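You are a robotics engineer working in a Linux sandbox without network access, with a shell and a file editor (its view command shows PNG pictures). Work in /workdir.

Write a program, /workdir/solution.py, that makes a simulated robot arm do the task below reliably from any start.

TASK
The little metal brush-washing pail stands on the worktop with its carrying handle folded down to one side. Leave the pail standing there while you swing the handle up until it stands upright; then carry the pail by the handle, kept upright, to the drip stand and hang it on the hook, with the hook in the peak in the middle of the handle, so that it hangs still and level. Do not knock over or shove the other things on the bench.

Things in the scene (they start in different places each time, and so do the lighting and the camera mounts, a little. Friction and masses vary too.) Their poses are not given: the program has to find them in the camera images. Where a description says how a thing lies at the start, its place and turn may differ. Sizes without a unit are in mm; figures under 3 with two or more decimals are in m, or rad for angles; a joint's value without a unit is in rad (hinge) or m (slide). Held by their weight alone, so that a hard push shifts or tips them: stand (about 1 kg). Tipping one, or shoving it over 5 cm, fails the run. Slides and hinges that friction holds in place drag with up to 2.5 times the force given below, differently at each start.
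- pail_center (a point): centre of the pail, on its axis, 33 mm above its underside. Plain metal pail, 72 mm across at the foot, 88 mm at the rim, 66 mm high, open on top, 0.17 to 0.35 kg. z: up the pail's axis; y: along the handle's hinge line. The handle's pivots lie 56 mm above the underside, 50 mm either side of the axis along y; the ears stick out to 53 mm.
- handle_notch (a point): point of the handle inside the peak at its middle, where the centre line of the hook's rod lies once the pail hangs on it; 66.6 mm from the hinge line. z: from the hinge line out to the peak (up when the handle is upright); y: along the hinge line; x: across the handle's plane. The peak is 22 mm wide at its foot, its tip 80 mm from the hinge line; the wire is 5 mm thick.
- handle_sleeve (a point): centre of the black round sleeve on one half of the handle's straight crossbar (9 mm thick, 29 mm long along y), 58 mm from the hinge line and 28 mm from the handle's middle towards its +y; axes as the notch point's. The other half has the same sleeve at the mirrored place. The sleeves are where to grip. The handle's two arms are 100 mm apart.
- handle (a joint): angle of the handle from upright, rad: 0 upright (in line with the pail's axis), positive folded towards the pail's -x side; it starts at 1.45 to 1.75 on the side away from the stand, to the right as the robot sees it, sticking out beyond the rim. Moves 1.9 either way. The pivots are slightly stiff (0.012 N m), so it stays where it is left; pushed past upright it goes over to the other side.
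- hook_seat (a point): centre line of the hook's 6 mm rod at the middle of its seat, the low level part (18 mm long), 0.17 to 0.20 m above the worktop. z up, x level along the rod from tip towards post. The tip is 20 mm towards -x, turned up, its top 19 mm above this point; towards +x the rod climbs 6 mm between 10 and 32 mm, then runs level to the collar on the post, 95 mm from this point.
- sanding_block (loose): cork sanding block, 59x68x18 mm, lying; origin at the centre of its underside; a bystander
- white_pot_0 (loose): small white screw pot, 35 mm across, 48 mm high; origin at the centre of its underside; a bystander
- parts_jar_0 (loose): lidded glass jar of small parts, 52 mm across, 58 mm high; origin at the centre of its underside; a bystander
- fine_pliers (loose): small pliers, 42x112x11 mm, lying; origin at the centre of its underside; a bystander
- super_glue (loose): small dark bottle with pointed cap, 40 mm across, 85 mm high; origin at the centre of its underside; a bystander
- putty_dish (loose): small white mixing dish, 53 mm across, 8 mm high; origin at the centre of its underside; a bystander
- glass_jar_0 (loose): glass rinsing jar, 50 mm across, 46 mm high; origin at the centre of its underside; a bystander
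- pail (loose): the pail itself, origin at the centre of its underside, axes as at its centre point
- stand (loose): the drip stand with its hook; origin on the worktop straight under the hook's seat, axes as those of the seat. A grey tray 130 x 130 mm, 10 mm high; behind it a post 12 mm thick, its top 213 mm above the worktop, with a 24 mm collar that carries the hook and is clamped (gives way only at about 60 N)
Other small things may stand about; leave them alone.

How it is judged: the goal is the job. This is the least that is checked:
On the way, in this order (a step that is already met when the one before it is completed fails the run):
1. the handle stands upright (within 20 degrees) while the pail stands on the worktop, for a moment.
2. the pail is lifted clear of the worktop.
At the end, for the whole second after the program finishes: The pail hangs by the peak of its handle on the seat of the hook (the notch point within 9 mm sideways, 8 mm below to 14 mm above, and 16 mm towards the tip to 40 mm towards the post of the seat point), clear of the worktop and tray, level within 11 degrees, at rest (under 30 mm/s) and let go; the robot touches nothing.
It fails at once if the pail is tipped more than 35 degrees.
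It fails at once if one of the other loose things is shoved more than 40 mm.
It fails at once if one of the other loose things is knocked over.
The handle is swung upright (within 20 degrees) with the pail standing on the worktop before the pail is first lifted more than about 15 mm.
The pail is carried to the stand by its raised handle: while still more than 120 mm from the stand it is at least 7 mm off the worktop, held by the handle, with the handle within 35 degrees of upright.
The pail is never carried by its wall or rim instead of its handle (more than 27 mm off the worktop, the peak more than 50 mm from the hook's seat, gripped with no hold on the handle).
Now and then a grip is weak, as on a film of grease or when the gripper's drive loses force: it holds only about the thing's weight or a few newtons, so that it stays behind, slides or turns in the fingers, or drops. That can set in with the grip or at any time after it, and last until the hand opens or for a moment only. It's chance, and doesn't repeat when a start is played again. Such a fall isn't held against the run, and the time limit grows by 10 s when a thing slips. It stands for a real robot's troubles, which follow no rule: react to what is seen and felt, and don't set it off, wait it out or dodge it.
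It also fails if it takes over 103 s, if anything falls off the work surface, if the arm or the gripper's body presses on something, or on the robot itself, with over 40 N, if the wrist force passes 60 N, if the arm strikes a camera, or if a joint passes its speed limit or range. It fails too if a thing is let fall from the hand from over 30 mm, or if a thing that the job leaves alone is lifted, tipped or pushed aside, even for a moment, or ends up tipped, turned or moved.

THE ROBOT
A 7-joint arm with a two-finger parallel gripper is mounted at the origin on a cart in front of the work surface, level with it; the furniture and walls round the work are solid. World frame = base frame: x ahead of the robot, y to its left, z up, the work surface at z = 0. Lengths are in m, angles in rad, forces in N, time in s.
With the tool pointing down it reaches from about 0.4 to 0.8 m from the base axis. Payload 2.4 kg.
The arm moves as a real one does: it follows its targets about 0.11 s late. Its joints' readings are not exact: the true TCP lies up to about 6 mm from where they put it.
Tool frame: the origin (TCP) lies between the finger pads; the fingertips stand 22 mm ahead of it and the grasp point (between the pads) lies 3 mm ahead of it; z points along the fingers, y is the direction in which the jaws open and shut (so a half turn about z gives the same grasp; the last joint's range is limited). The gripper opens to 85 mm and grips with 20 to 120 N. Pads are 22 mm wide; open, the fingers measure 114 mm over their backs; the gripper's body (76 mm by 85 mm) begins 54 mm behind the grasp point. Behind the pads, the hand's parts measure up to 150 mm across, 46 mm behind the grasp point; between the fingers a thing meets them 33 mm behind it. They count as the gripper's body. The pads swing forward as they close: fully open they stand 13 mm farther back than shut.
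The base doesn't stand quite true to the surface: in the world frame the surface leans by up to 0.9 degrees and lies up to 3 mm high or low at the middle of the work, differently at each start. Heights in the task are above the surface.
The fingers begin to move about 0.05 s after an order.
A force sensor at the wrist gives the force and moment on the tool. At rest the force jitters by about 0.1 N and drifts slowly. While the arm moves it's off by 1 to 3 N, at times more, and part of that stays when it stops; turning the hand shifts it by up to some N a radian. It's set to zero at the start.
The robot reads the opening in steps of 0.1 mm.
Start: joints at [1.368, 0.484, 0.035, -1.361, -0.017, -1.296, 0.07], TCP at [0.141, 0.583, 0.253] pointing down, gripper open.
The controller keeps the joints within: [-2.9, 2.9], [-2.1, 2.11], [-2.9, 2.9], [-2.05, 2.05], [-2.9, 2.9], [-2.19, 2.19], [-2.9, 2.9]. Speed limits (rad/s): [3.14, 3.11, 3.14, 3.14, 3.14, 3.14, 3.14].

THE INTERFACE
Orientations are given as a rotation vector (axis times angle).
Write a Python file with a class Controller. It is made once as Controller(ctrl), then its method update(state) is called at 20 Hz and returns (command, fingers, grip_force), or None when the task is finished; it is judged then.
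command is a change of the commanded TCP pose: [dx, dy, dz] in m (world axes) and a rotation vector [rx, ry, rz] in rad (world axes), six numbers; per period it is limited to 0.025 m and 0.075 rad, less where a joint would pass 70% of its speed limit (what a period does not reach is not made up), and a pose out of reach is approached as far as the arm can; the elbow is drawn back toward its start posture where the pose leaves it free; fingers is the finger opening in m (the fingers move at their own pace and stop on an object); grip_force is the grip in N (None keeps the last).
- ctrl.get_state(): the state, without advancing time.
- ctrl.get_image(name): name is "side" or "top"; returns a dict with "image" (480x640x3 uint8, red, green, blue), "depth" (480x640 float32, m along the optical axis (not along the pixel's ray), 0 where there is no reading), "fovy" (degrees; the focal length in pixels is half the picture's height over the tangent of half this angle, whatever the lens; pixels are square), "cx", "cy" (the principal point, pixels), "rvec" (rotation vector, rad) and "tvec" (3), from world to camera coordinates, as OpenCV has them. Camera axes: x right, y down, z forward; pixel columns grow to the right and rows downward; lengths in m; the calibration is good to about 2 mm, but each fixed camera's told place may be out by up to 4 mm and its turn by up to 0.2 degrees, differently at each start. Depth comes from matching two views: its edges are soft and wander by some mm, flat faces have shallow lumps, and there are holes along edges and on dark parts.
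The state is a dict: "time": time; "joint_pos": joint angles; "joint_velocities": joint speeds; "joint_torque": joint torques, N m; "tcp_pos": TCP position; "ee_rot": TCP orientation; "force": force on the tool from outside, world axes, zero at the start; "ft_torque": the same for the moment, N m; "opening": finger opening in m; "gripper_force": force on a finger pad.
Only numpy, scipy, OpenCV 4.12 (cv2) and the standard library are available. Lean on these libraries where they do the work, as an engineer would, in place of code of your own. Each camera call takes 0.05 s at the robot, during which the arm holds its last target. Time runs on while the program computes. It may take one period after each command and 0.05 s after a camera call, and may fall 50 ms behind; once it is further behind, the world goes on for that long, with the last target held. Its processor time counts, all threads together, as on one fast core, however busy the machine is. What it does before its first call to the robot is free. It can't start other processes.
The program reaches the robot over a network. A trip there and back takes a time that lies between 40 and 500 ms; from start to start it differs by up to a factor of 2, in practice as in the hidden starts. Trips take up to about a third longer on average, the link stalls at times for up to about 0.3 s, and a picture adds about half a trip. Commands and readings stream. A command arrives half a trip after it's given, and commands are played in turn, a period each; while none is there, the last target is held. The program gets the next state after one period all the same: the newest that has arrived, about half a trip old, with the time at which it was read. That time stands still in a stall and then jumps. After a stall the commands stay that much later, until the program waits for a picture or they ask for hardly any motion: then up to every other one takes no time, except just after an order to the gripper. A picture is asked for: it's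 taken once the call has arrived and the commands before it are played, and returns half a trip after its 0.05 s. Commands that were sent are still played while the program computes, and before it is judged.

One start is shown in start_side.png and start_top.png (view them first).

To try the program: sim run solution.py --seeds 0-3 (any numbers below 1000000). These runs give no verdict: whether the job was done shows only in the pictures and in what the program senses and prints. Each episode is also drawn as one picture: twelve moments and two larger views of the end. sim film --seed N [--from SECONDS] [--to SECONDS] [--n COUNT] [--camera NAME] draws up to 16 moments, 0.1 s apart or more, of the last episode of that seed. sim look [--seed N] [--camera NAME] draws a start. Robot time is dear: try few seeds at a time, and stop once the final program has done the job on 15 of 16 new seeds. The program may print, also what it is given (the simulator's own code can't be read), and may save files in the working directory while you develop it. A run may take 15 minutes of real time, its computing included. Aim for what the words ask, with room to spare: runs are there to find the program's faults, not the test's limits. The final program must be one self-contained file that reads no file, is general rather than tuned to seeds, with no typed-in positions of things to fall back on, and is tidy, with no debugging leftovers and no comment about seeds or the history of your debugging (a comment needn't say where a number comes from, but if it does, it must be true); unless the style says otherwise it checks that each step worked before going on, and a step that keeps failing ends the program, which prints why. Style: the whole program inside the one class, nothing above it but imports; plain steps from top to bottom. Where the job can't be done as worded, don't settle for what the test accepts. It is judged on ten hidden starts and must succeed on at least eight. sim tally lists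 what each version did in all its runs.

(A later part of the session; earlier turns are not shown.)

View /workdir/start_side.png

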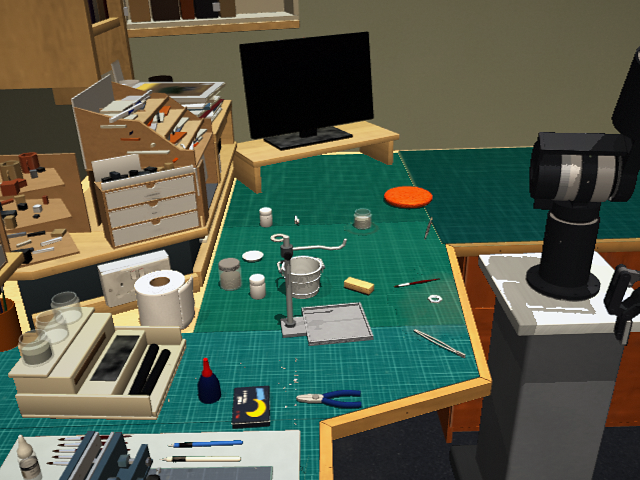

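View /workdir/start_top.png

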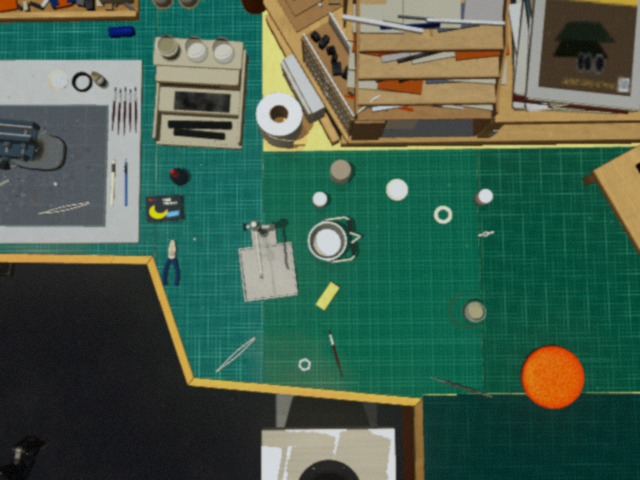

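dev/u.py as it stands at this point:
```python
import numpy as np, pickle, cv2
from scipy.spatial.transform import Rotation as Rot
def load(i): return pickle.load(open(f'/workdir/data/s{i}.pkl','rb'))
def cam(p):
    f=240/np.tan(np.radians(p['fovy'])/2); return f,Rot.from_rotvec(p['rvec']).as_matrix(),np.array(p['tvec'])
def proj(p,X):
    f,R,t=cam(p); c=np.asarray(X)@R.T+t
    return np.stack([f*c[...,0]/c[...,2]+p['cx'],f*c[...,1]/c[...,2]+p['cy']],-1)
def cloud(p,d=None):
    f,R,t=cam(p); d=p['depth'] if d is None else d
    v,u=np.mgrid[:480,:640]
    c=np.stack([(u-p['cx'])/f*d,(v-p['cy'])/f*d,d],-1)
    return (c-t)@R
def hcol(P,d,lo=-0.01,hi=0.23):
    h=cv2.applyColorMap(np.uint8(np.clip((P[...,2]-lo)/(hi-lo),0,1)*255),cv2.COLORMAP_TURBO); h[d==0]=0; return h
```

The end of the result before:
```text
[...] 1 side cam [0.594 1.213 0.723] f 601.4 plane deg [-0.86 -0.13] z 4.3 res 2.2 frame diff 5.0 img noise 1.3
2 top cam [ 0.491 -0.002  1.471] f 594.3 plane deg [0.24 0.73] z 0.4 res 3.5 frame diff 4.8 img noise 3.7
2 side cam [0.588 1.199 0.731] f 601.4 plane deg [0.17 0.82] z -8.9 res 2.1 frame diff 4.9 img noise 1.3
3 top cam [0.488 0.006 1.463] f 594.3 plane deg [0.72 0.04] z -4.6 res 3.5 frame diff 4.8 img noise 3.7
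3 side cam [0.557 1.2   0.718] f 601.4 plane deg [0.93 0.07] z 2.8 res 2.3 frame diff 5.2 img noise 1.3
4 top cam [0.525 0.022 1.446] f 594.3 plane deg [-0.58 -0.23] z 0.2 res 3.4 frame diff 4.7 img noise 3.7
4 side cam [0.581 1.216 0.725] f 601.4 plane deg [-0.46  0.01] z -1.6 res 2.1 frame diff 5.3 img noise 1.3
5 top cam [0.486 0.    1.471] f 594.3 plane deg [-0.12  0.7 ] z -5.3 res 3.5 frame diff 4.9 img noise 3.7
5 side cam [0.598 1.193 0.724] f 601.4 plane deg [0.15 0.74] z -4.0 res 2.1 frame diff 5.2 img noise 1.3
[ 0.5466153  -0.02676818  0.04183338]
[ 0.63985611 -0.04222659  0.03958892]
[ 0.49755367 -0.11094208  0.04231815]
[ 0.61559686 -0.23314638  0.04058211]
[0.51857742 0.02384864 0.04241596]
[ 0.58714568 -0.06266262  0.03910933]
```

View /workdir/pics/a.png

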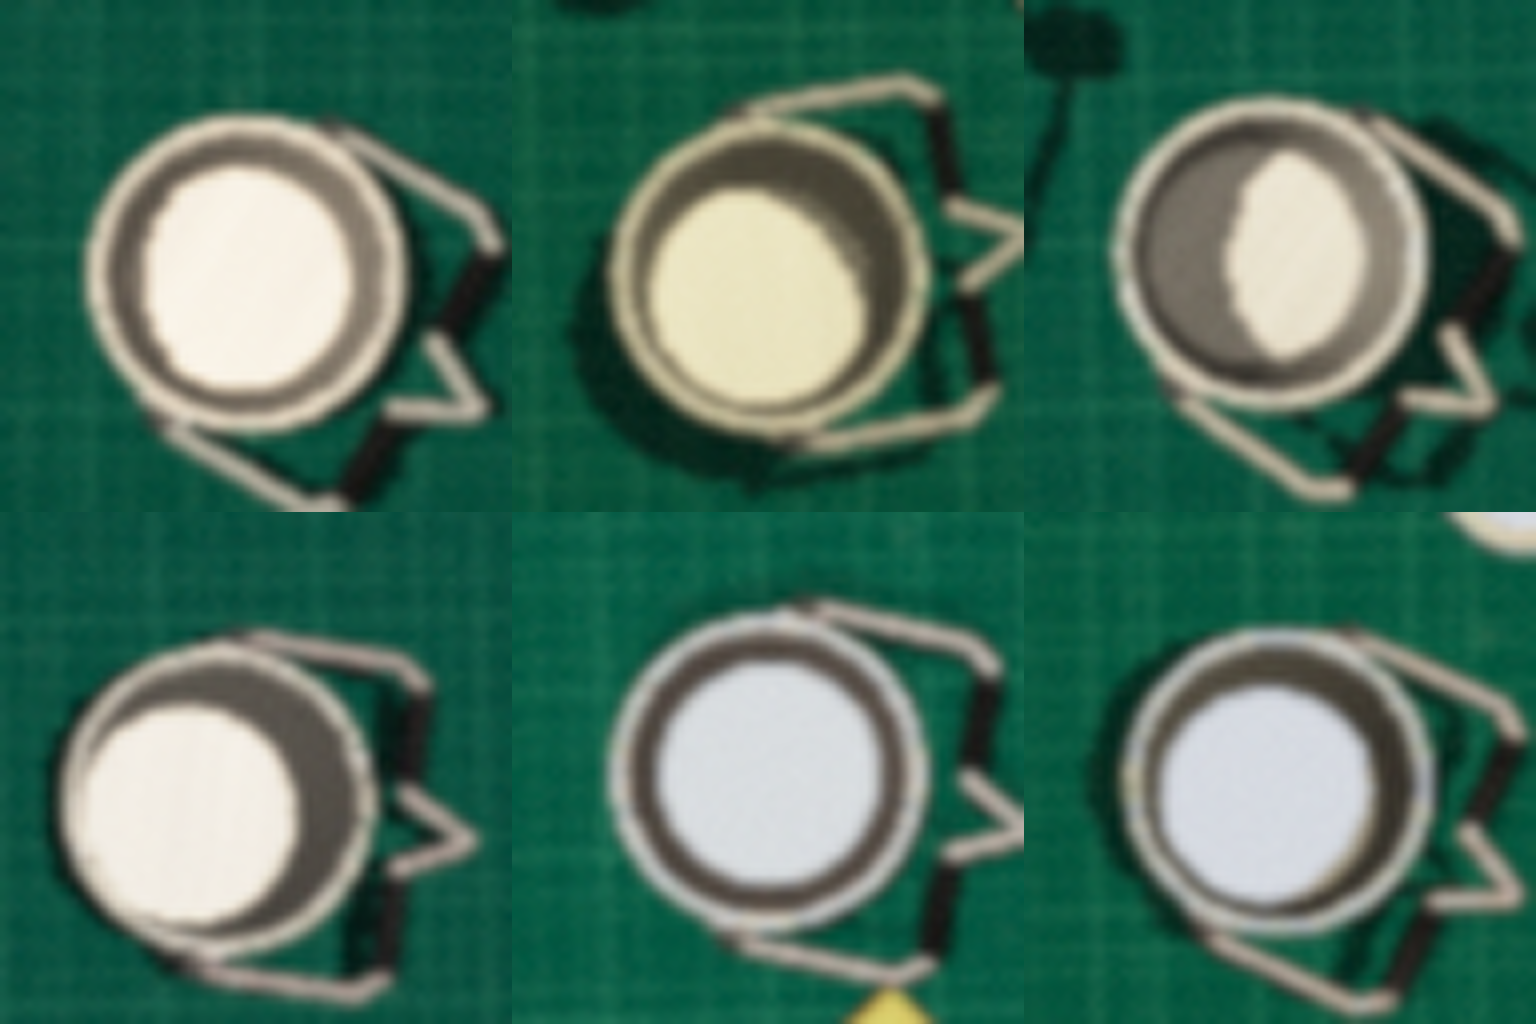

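```bash
cd /workdir; cat > dev/probe.py <<'E'
import numpy as np, pickle
from scipy.spatial.transform import Rotation as Rot
class Controller:
    def __init__(s, ctrl):
        s.c=ctrl; s.g=s.run(); s.f=0.085; s.log=[]; s.pics=[]
    def update(s, st):
        s.st=st; s.log.append(st)
        c=next(s.g,None)
        if c is None:
            pickle.dump((s.log,s.pics),open('/workdir/data/probe.pkl','wb')); return None
        return c,s.f,40
    def move(s,p,R,v=.25,w=.8):
        dp=np.array(p)-s.p; dr=(R*s.R.inv()).as_rotvec()
        n=int(max(np.linalg.norm(dp)/v,np.linalg.norm(dr)/w,.3)*1.5/.05)
        u=np.linspace(0,1,n+1); u=np.diff(3*u**2-2*u**3)
        for k in u: yield np.r_[dp*k,dr*k]
        s.p=np.array(p); s.R=R
    def shot(s,tag):
        for k in range(14): yield np.zeros(6)
        a=s.c.get_image('top'); b=s.c.get_image('side'); st=s.c.get_state()
        s.pics.append((tag,a,b,st))
        print(tag,st['time'],np.round((st['tcp_pos']-s.p)*1e3,1),np.round(np.degrees((Rot.from_rotvec(st['ee_rot'])*s.R.inv()).as_rotvec()),2),st['joint_pos'].round(2),st['force'].round(2),st['ft_torque'].round(3),st['opening'])
    def run(s):
        s.p=s.st['tcp_pos'].copy(); s.R=Rot.from_rotvec(s.st['ee_rot'])
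        yield from s.shot('start')
        D=Rot.from_euler('x',180,degrees=True); E=lambda a,d:Rot.from_euler(a,d,degrees=True)
        yield from s.move([.42,.3,.33],E('z',35)*D)
        yield from s.move([.52,-.12,.30],D)
        yield from s.move([.52,-.15,.15],E('y',-45)*D); yield from s.shot('fwd open')
        s.f=0.03; yield from s.shot('fwd 30')
        s.f=0.0; yield from s.shot('fwd shut')
        s.f=.085
        yield from s.move([.52,-.15,.15],E('x',45)*D); yield from s.shot('swing')
        yield from s.move([.52,-.15,.15],E('z',90)*D); yield from s.shot('z90')
        s.f=.009; yield from s.shot('z90 9')
        yield from s.move([.52,-.12,.28],E('z',-90)*D)
        yield from s.move([.58,.17,.28],E('z',-90)*D); yield from s.shot('hook')
E
sim run dev/probe.py --seeds 0; cd dev; cat > v3.py <<'E'
from u import *
log,pics=pickle.load(open('../data/probe.pkl','rb'))
rows=[[],[]]
for tag,a,b,st in pics[1:7]:
    for j,p in enumerate((a,b)):
        u,v=proj(p,st['tcp_pos']).astype(int)
        im=cv2.resize(p['image'][v-50:v+50,u-50:u+50,::-1],None,fx=5,fy=5,interpolation=cv2.INTER_CUBIC)
        q=(proj(p,st['tcp_pos'])-[u-50,v-50]+.5)*5; cv2.circle(im,tuple(q.astype(int)),3,(0,0,255),-1)
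        rows[j].append(im)
cv2.imwrite('../pics/a.png',np.vstack([np.hstack(r[k:k+3]) for k in (0,3) for r in rows]))
cv2.imwrite('../pics/b.png',np.vstack([np.hstack([pics[k][1]['image'],pics[k][2]['image']]) for k in (1,4,7)])[...,::-1])
E
python3 v3.py; ls ../pics
```

View /workdir/pics/a.png

View /workdir/pics/b.png

```text
seed 0: ran (29.64 s)
  peaks (forces smoothed over 0.04 s; joint_speed as a share of its limit): {'wrist_N': 2.81, 'joint_speed': 0.68}
  printed:
    start 1.0583 [0. 0. 0.] [ 0. -0.  0.] [ 1.37  0.49  0.04 -1.36 -0.02 -1.3   0.07] [-0.17 -0.05 -0.17] [ 0.011 -0.004  0.012] 0.084985
    fwd open 8.575 [ 2.9  2.3 12.7] [0.12 2.69 0.3 ] [-0.02  0.34 -0.48 -2.04  1.41 -0.44 -1.65] [ 0.42 -0.58  0.42] [-0.012  0.419 -0.012] 0.084985
    fwd 30 9.675 [ 2.9  2.3 12.7] [0.12 2.69 0.29] [-0.02  0.34 -0.48 -2.04  1.41 -0.44 -1.65] [ 0.23 -0.63  0.47] [-0.017  0.441 -0.015] 0.030015
    fwd shut 10.7333 [ 2.9  2.3 12.7] [0.12 2.69 0.29] [-0.02  0.34 -0.48 -2.04  1.41 -0.44 -1.65] [ 0.35 -0.51  0.11] [-0.003  0.431 -0.016] 0.0
    swing 13.8917 [-0.7  3.4  9.6] [0.38 2.2  2.12] [-0.54  0.76 -0.01 -1.33  0.63 -1.59 -0.73] [ 0.44 -0.34 -0.28] [-0.487 -0.055 -0.017] 0.084985
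    z90 18.2083 [-0.7  3.5  9.5] [-3.07  0.38 -0.05] [-0.23  0.43  0.06 -1.7  -0.1  -1.01 -1.69] [-0.5   0.13 -0.21] [ 0.027  0.008 -0.013] 0.084985
    z90 9 19.375 [-0.6  3.5  9.5] [-3.06  0.37 -0.05] [-0.21  0.44  0.04 -1.69 -0.08 -1.01 -1.7 ] [-0.36  0.14 -0.13] [ 0.032  0.003 -0.008] 0.00897
    hook 28.2833 [-0.6  3.5  9.6] [ 3.06 -0.38 -0.06] [ 0.31  0.46  0.02 -1.3   0.04 -1.36  1.89] [-0.48 -0.99  0.16] [-0.065  0.027 -0.014] 0.00897
seed 0 drawn, picture: /workdir/pics/film_7_0.png
1 run
a.png
b.png
film_7_0.png
v_side0.png
v_side1.png
v_top0.png
v_top1.png
```

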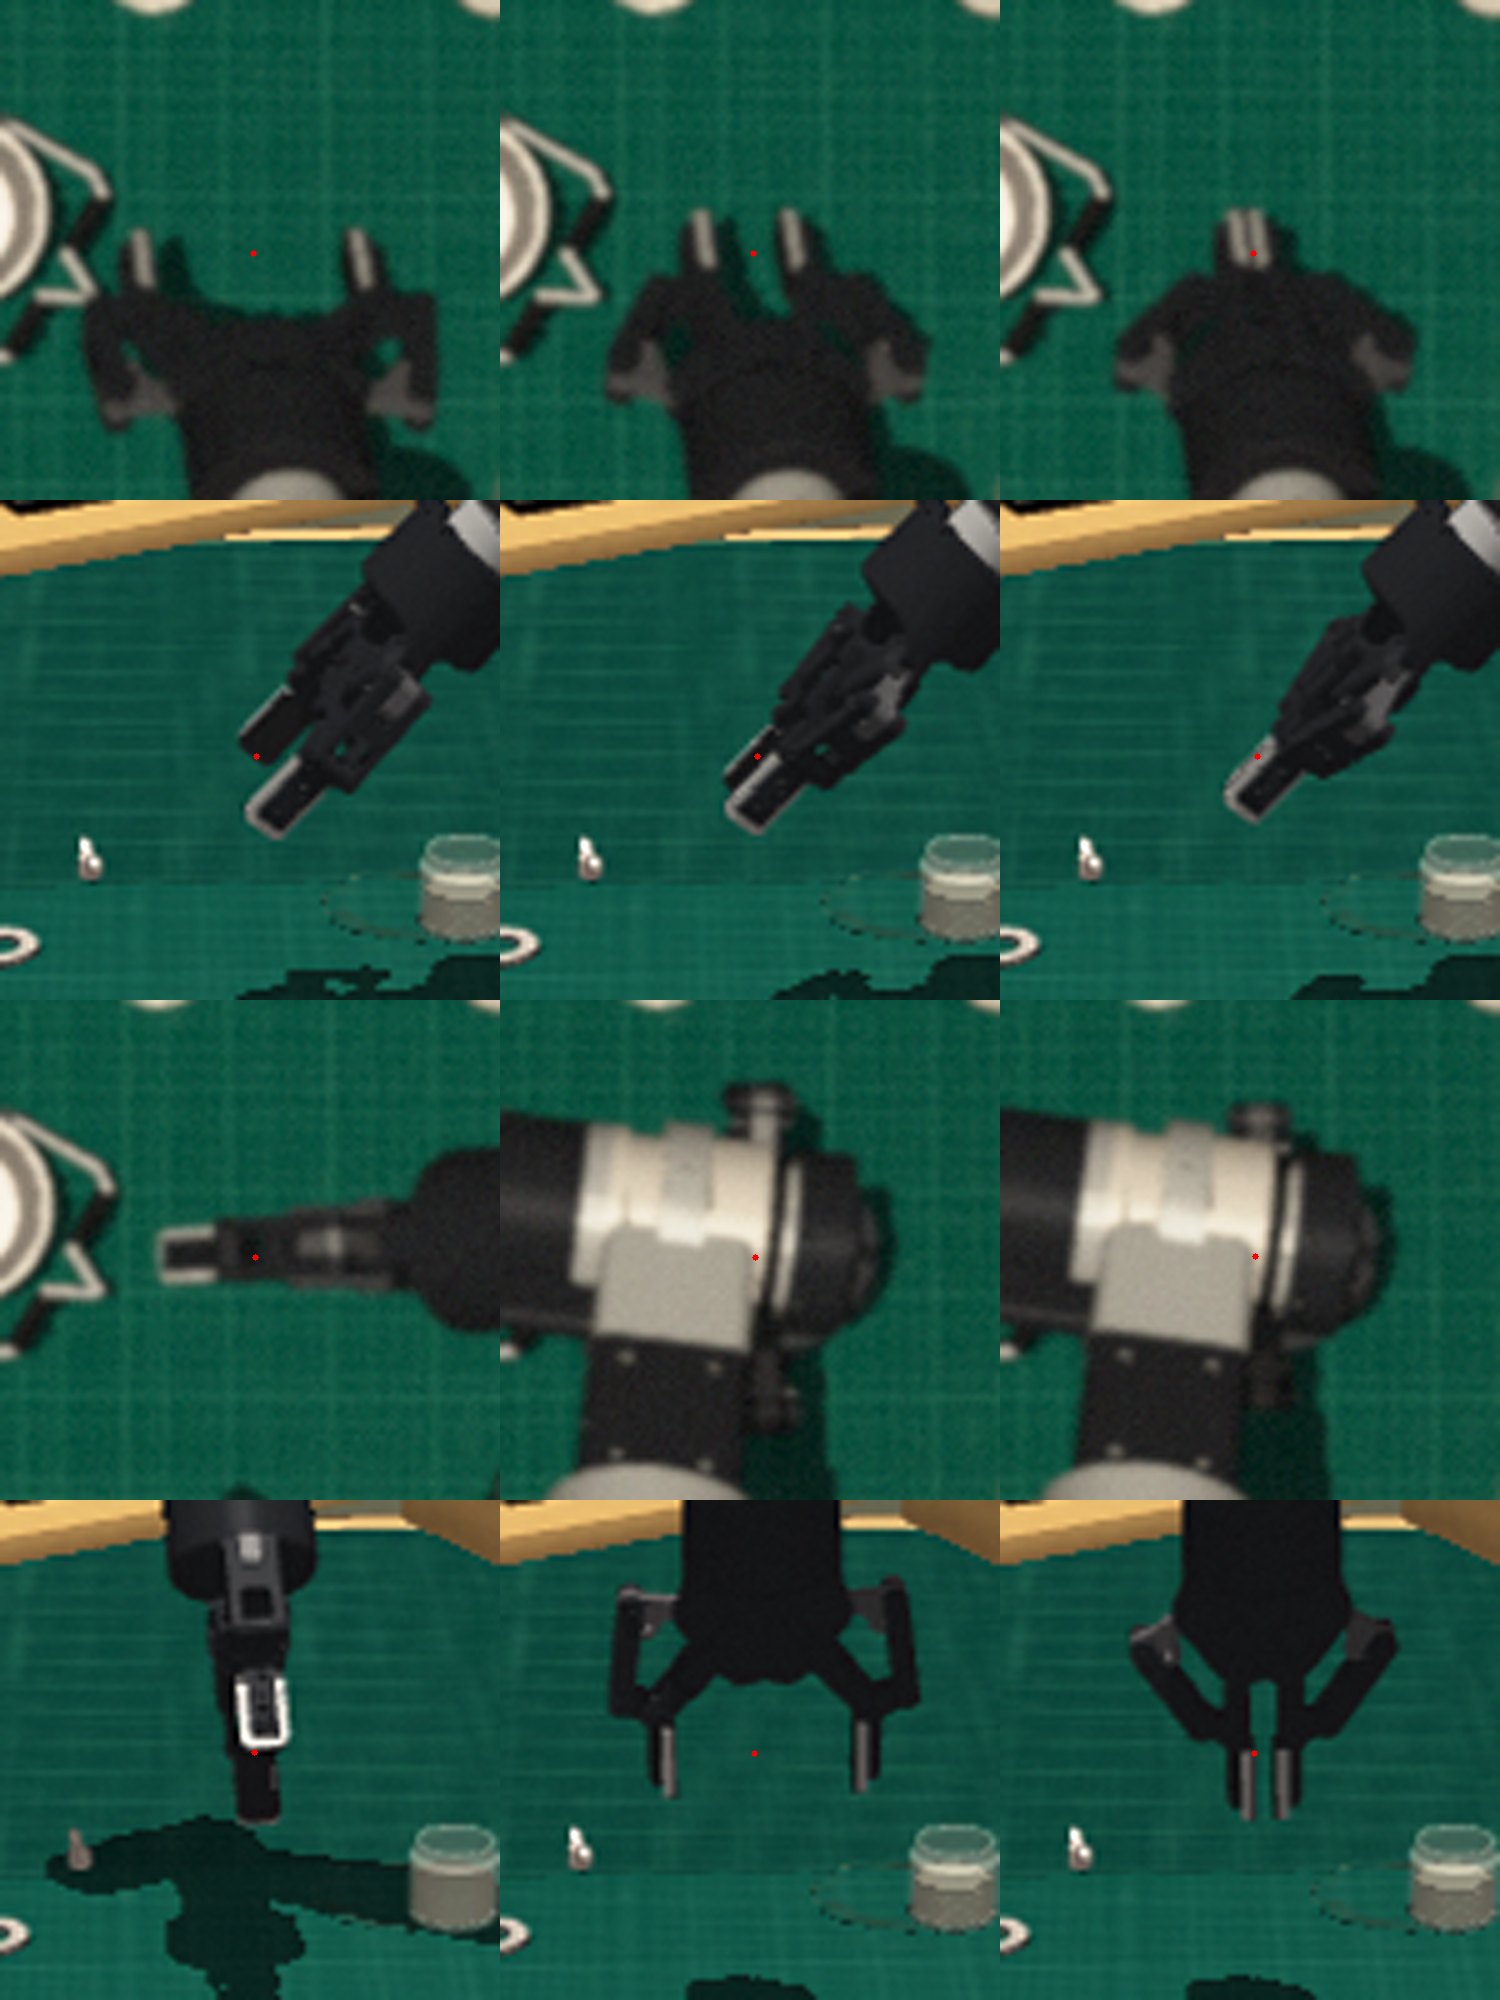

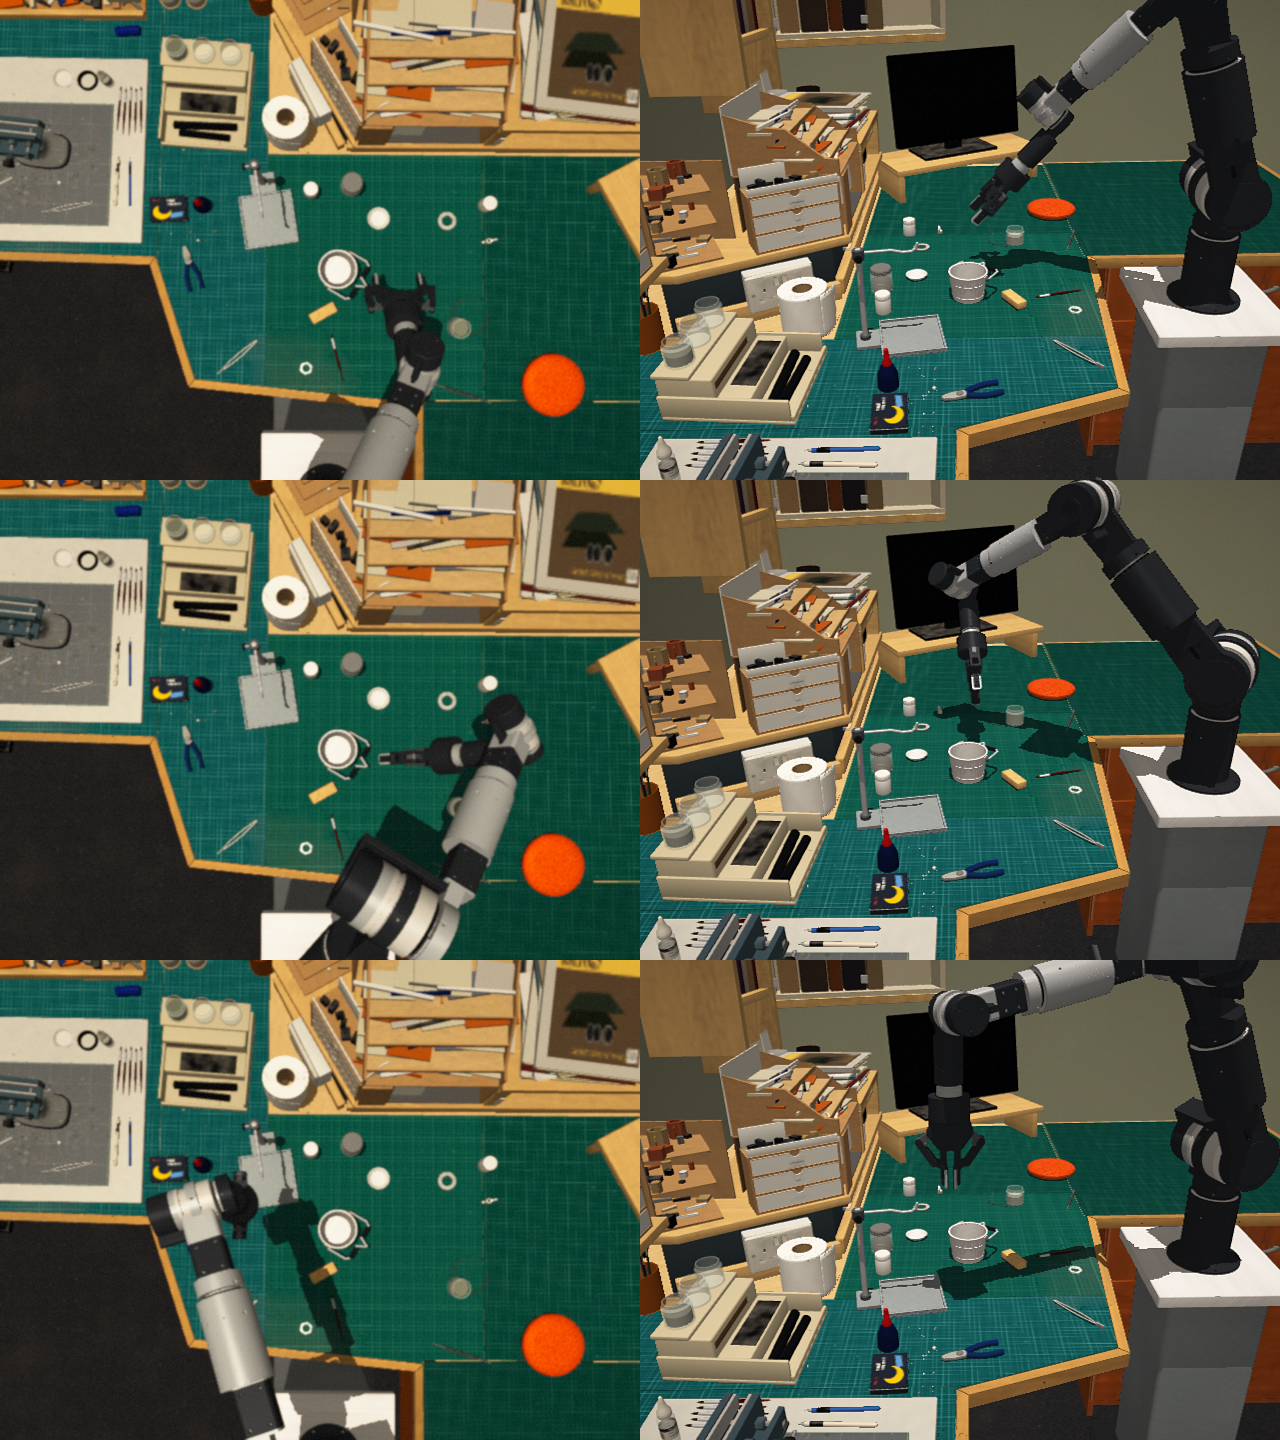

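```bash
cd /workdir; sim look --seed 6 --camera top; sim tally; cd dev; cat > kin.py <<'E'
from u import *
from scipy.optimize import least_squares
log,pics=pickle.load(open('../data/probe.pkl','rb'))
Q=np.array([s['joint_pos'] for s in log[::4]]); P=np.array([s['tcp_pos'] for s in log[::4]]); Rm=Rot.from_rotvec([s['ee_rot'] for s in log[::4]])
import itertools
best=None
for sg in itertools.product((1,-1),repeat=6):
    ax=np.array([[0,0,1],[0,sg[0],0],[0,0,sg[1]],[0,sg[2],0],[0,0,sg[3]],[0,sg[4],0],[0,0,sg[5]]],float)
    R=Rot.identity(len(Q))
    for j in range(7): R=R*Rot.from_rotvec(Q[:,j,None]*ax[j])
    E=R.inv()*Rm; e=(E*E.mean().inv()).magnitude().max()
    if best is None or e<best[0]: best=(e,ax,E.mean())
print(best[0],best[1],best[2].as_rotvec())
ax=best[1]; R=Rot.identity(len(Q)); A=[np.tile(np.eye(3),(len(Q),1,1))]
for j in range(7): R=R*Rot.from_rotvec(Q[:,j,None]*ax[j]); A.append(R.as_matrix())
A=np.concatenate(A,2).reshape(-1,24); x=np.linalg.lstsq(A,P.ravel(),rcond=1e-5)[0]; print(x.reshape(8,3).round(4),abs(A@x-P.ravel()).max())
pickle.dump((ax,best[2],x.reshape(8,3)),open('../data/kin.pkl','wb'))
for s in log[::6]: print('%.2f'%s['time'],s['force'].round(1),s['ft_torque'].round(2),s['tcp_pos'].round(3),round(s['opening'],4))
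E
python3 kin.py
```

```text
picture: /workdir/pics/look_1.png
version 1, dev/cap.py: 6 runs, on seeds 0-5; peak wrist force 0 N, highest fall 0 mm, largest shift of a thing to be left alone 0 mm
version 2, dev/probe.py: 1 runs, on seeds 0; peak wrist force 3 N, highest fall 0 mm, largest shift of a thing to be left alone 0 mm
The program as it stands hasn't run.
1.3557736032398769e-15 [[ 0.  0.  1.]
 [ 0.  1.  0.]
 [ 0.  0.  1.]
 [ 0. -1.  0.]
 [ 0.  0.  1.]
 [ 0. -1.  0.]
 [ 0.  0.  1.]] [4.05590417e-18 6.97438433e-16 3.14098332e+00]
[[-0.     -0.      0.1338]
 [ 0.      0.0382  0.1338]
 [-0.      0.0382  0.2199]
 [-0.     -0.0322  0.2199]
 [-0.     -0.0322  0.2033]
 [-0.     -0.0232  0.2033]
 [ 0.     -0.0232  0.1462]
 [-0.     -0.      0.1462]] 6.106226635438361e-16
0.00 [0. 0. 0.] [-0.   -0.   -0.01] [0.141 0.583 0.253] 0.0854
0.26 [-0.1  0.2  0. ] [-0.01 -0.   -0.  ] [0.141 0.583 0.253] 0.085
0.56 [-0.3 -0.   0.1] [-0.01 -0.   -0.01] [0.141 0.583 0.253] 0.085
1.26 [ 0.1  0.  -0. ] [ 0. -0.  0.] [0.141 0.583 0.253] 0.085
1.57 [-1.   0.4 -0.1] [ 0.02  0.01 -0.01] [0.151 0.573 0.256] 0.085
1.86 [ 1.1 -1.3 -0.5] [-0.   -0.   -0.01] [0.181 0.543 0.265] 0.085
2.17 [-1.   0.2 -0.9] [ 0.   -0.   -0.01] [0.226 0.497 0.277] 0.085
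2.47 [0.  0.8 0.1] [-0.02 -0.01  0.01] [0.277 0.445 0.291] 0.085
2.76 [ 1.8  2.1 -2. ] [-0.02 -0.01 -0.  ] [0.326 0.394 0.304] 0.085
3.07 [0.1 0.9 0.3] [-0.02 -0.02 -0.02] [0.373 0.346 0.317] 0.085
3.35 [ 0.  -1.7  0.3] [-0.02 -0.02  0.01] [0.405 0.315 0.327] 0.085
3.66 [ 0.2 -0.4 -0.4] [-0.03 -0.01 -0.  ] [0.42 0.3  0.33] 0.085
3.97 [-0.   0.  -0.5] [ 0.01 -0.01  0.  ] [0.423 0.287 0.329] 0.085
4.27 [ 0.9 -1.2  0.8] [ 0.01 -0.02 -0.  ] [0.433 0.245 0.327] 0.085
4.57 [ 1.5  0.6 -1.1] [-0.01 -0.02 -0.  ] [0.448 0.184 0.323] 0.085
4.87 [ 1.3 -1.1  0.5] [-0.01 -0.02 -0.  ] [0.464 0.113 0.318] 0.085
5.17 [-0.8 -3.2 -2.6] [-0.02 -0.01 -0.01] [0.48  0.039 0.312] 0.085
5.47 [-0.6 -0.9  0. ] [-0.03 -0.01  0.01] [ 0.497 -0.029  0.307] 0.085
5.77 [ 1.7 -1.7  0.3] [-0.03 -0.01 -0.  ] [ 0.509 -0.085  0.304] 0.085
6.06 [ 1.  -0.5  0. ] [-0.05 -0.02 -0.  ] [ 0.518 -0.115  0.301] 0.085
6.37 [ 0.2 -0.8  0.3] [-0.   -0.03  0.01] [ 0.522 -0.12   0.297] 0.085
6.65 [ 1.8 -0.9  0.1] [-0.01  0.07 -0.01] [ 0.521 -0.126  0.271] 0.085
6.97 [ 0.4 -0.7  0.8] [-0.01  0.23 -0.02] [ 0.521 -0.134  0.226] 0.085
7.27 [-0.9  0.1 -0.3] [-0.02  0.39 -0.02] [ 0.52  -0.139  0.184] 0.085
7.57 [ 0.6  0.  -0.4] [-0.01  0.42 -0.02] [ 0.522 -0.147  0.166] 0.085
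7.86 [ 0.5 -0.5  0.6] [-0.01  0.42 -0.02] [ 0.523 -0.147  0.162] 0.085
8.15 [ 0.3 -0.3  0.6] [-0.03  0.41 -0.02] [ 0.523 -0.148  0.163] 0.085
8.87 [ 0.4 -0.4  0.3] [-0.03  0.41 -0.02] [ 0.523 -0.148  0.163] 0.0658
9.17 [ 0.4 -0.5  0.5] [-0.02  0.42 -0.03] [ 0.523 -0.148  0.163] 0.03
9.87 [ 0.4 -0.5  0.2] [-0.01  0.43 -0.01] [ 0.523 -0.148  0.163] 0.0253
10.18 [ 0.6 -0.5  0.5] [-0.02  0.43  0.01] [ 0.523 -0.148  0.163] 0.0
10.84 [ 0.6 -0.4  0.4] [-0.01  0.41 -0.02] [ 0.523 -0.148  0.163] 0.0
11.12 [-0.2 -1.3  1. ] [-0.05  0.39 -0.  ] [ 0.515 -0.145  0.156] 0.0332
11.42 [ 0.3 -1.9 -0.8] [-0.09  0.34 -0.01] [ 0.504 -0.14   0.147] 0.0757
11.74 [ 1.  -2.5  0.4] [-0.2   0.26 -0.02] [ 0.505 -0.14   0.149] 0.085
12.04 [ 0.2 -0.9 -0.3] [-0.29  0.17 -0.01] [ 0.506 -0.14   0.15 ] 0.085
12.34 [0.7 0.1 0.2] [-0.41  0.07 -0.02] [ 0.507 -0.14   0.151] 0.085
12.63 [-0.  -0.   0.6] [-0.45 -0.   -0.01] [ 0.507 -0.14   0.152] 0.085
12.94 [ 0.7 -0.8 -0. ] [-0.49 -0.07 -0.01] [ 0.514 -0.143  0.155] 0.085
13.22 [ 0.2 -0.7  0. ] [-0.48 -0.05 -0.02] [ 0.518 -0.146  0.159] 0.085
13.94 [ 0.2 -0.4  0. ] [-0.49 -0.03 -0.02] [ 0.519 -0.147  0.16 ] 0.085
14.25 [ 0.4 -0.5  0.1] [-0.47 -0.04 -0.03] [ 0.519 -0.146  0.159] 0.085
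14.54 [ 0.6 -0.7  0.1] [-0.46 -0.06  0.  ] [ 0.519 -0.146  0.159] 0.085
14.85 [-0.1 -0.3 -0.4] [-0.43 -0.08 -0.01] [ 0.519 -0.147  0.159] 0.085
15.13 [-0.9  0.4  0.1] [-0.37 -0.12 -0.01] [ 0.52  -0.148  0.16 ] 0.085
15.45 [1.  0.5 0.8] [-0.3  -0.12  0.  ] [ 0.52  -0.148  0.16 ] 0.085
15.73 [1.6 0.4 0.6] [-0.24 -0.14 -0.03] [ 0.52  -0.147  0.16 ] 0.085
16.05 [ 0.4 -0.9  0.1] [-0.15 -0.11 -0.  ] [ 0.52  -0.147  0.16 ] 0.085
16.34 [ 0.7 -0.6  0. ] [-0.08 -0.09 -0.01] [ 0.521 -0.146  0.16 ] 0.085
16.64 [0.1 0.5 0.4] [-0.02 -0.04  0.01] [ 0.521 -0.146  0.161] 0.085
16.93 [ 0.5 -0.  -0.2] [ 0.01 -0.02  0.01] [ 0.52  -0.146  0.16 ] 0.085
17.25 [-0.6  0.2  0.2] [0.02 0.01 0.01] [ 0.519 -0.146  0.16 ] 0.085
17.53 [-0.1  0.2 -0.7] [0.03 0.   0.01] [ 0.519 -0.147  0.16 ] 0.085
18.27 [-0.2  0.2 -0.2] [ 0.03 -0.01  0.01] [ 0.519 -0.147  0.159] 0.085
18.57 [-0.3  0.1  0.2] [0.03 0.   0.01] [ 0.519 -0.147  0.16 ] 0.0561
18.87 [-0.   0.1 -0. ] [ 0.03  0.01 -0.  ] [ 0.519 -0.147  0.16 ] 0.0106
19.62 [-0.1  0.3 -0. ] [ 0.04  0.   -0.01] [ 0.519 -0.146  0.16 ] 0.009
19.93 [-0.3 -0.1  0.2] [ 0.04 -0.   -0.02] [ 0.519 -0.146  0.161] 0.009
20.23 [-0.8  0.2 -0.2] [ 0.01 -0.01  0.02] [ 0.519 -0.145  0.164] 0.009
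20.51 [-0.6 -0.2 -0.4] [ 0.02 -0.02 -0.01] [ 0.519 -0.144  0.168] 0.009
20.82 [-0.8 -0.4 -0.2] [ 0.01 -0.01 -0.  ] [ 0.519 -0.143  0.174] 0.009
21.12 [0.9 0.6 0.4] [ 0.01 -0.05  0.  ] [ 0.519 -0.141  0.182] 0.009
21.43 [ 0.6  0.6 -0.1] [ 0.01 -0.04  0.  ] [ 0.519 -0.139  0.19 ] 0.009
21.73 [0.4 0.  0.8] [-0.01 -0.03  0.  ] [ 0.519 -0.137  0.199] 0.009
22.02 [-0.   0.3  0.1] [-0.01 -0.06 -0.01] [ 0.519 -0.135  0.208] 0.009
22.15 [ 0.4 -0.1 -1.1] [-0.01 -0.05 -0.  ] [ 0.519 -0.134  0.212] 0.009
22.62 [-1.4 -1.   0.7] [-0.02 -0.05  0.01] [ 0.519 -0.132  0.221] 0.009
22.93 [-0.3  0.6  1.2] [-0.04 -0.05 -0.01] [ 0.519 -0.13   0.231] 0.009
23.21 [-0.3  0.1 -0. ] [-0.05 -0.04 -0.  ] [ 0.519 -0.127  0.241] 0.009
23.51 [ 0.1  0.9 -0.6] [-0.06 -0.03  0.  ] [ 0.519 -0.125  0.25 ] 0.009
23.81 [ 1.5 -0.6 -0.5] [-0.09 -0.03 -0.01] [ 0.519 -0.123  0.259] 0.009
24.06 [-0.3 -0.4 -1.1] [-0.08 -0.02 -0.01] [ 0.519 -0.122  0.266] 0.009
24.43 [ 0.2 -1.5  0.7] [-0.08 -0.03 -0.  ] [ 0.519 -0.12   0.274] 0.009
24.73 [-1.6 -0.9 -0.1] [-0.08  0.03 -0.03] [ 0.519 -0.119  0.28 ] 0.009
25.02 [ 0.3 -1.4 -0.8] [-0.1   0.01 -0.02] [ 0.519 -0.117  0.284] 0.009
25.32 [-0.6 -1.1  0.1] [-0.09 -0.   -0.02] [ 0.52  -0.116  0.289] 0.009
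25.61 [ 0.1 -1.4 -0.2] [-0.08  0.01 -0.01] [ 0.519 -0.117  0.29 ] 0.009
25.78 [-0.3 -1.  -0.1] [-0.12  0.03 -0.01] [ 0.52  -0.112  0.29 ] 0.009
26.23 [-1.2 -2.   0.2] [-0.1   0.01 -0.02] [ 0.534 -0.045  0.289] 0.009
26.52 [-0.   0.5 -1.1] [-0.07  0.02  0.  ] [0.548 0.027 0.29 ] 0.009
26.82 [-2.8 -1.4 -0.4] [-0.08  0.   -0.02] [0.563 0.097 0.29 ] 0.009
26.92 [-0.1  0.3 -0.6] [-0.07  0.   -0.  ] [0.567 0.118 0.29 ] 0.009
27.42 [-0.1 -1.1  0.1] [-0.07  0.   -0.01] [0.579 0.173 0.289] 0.009
```

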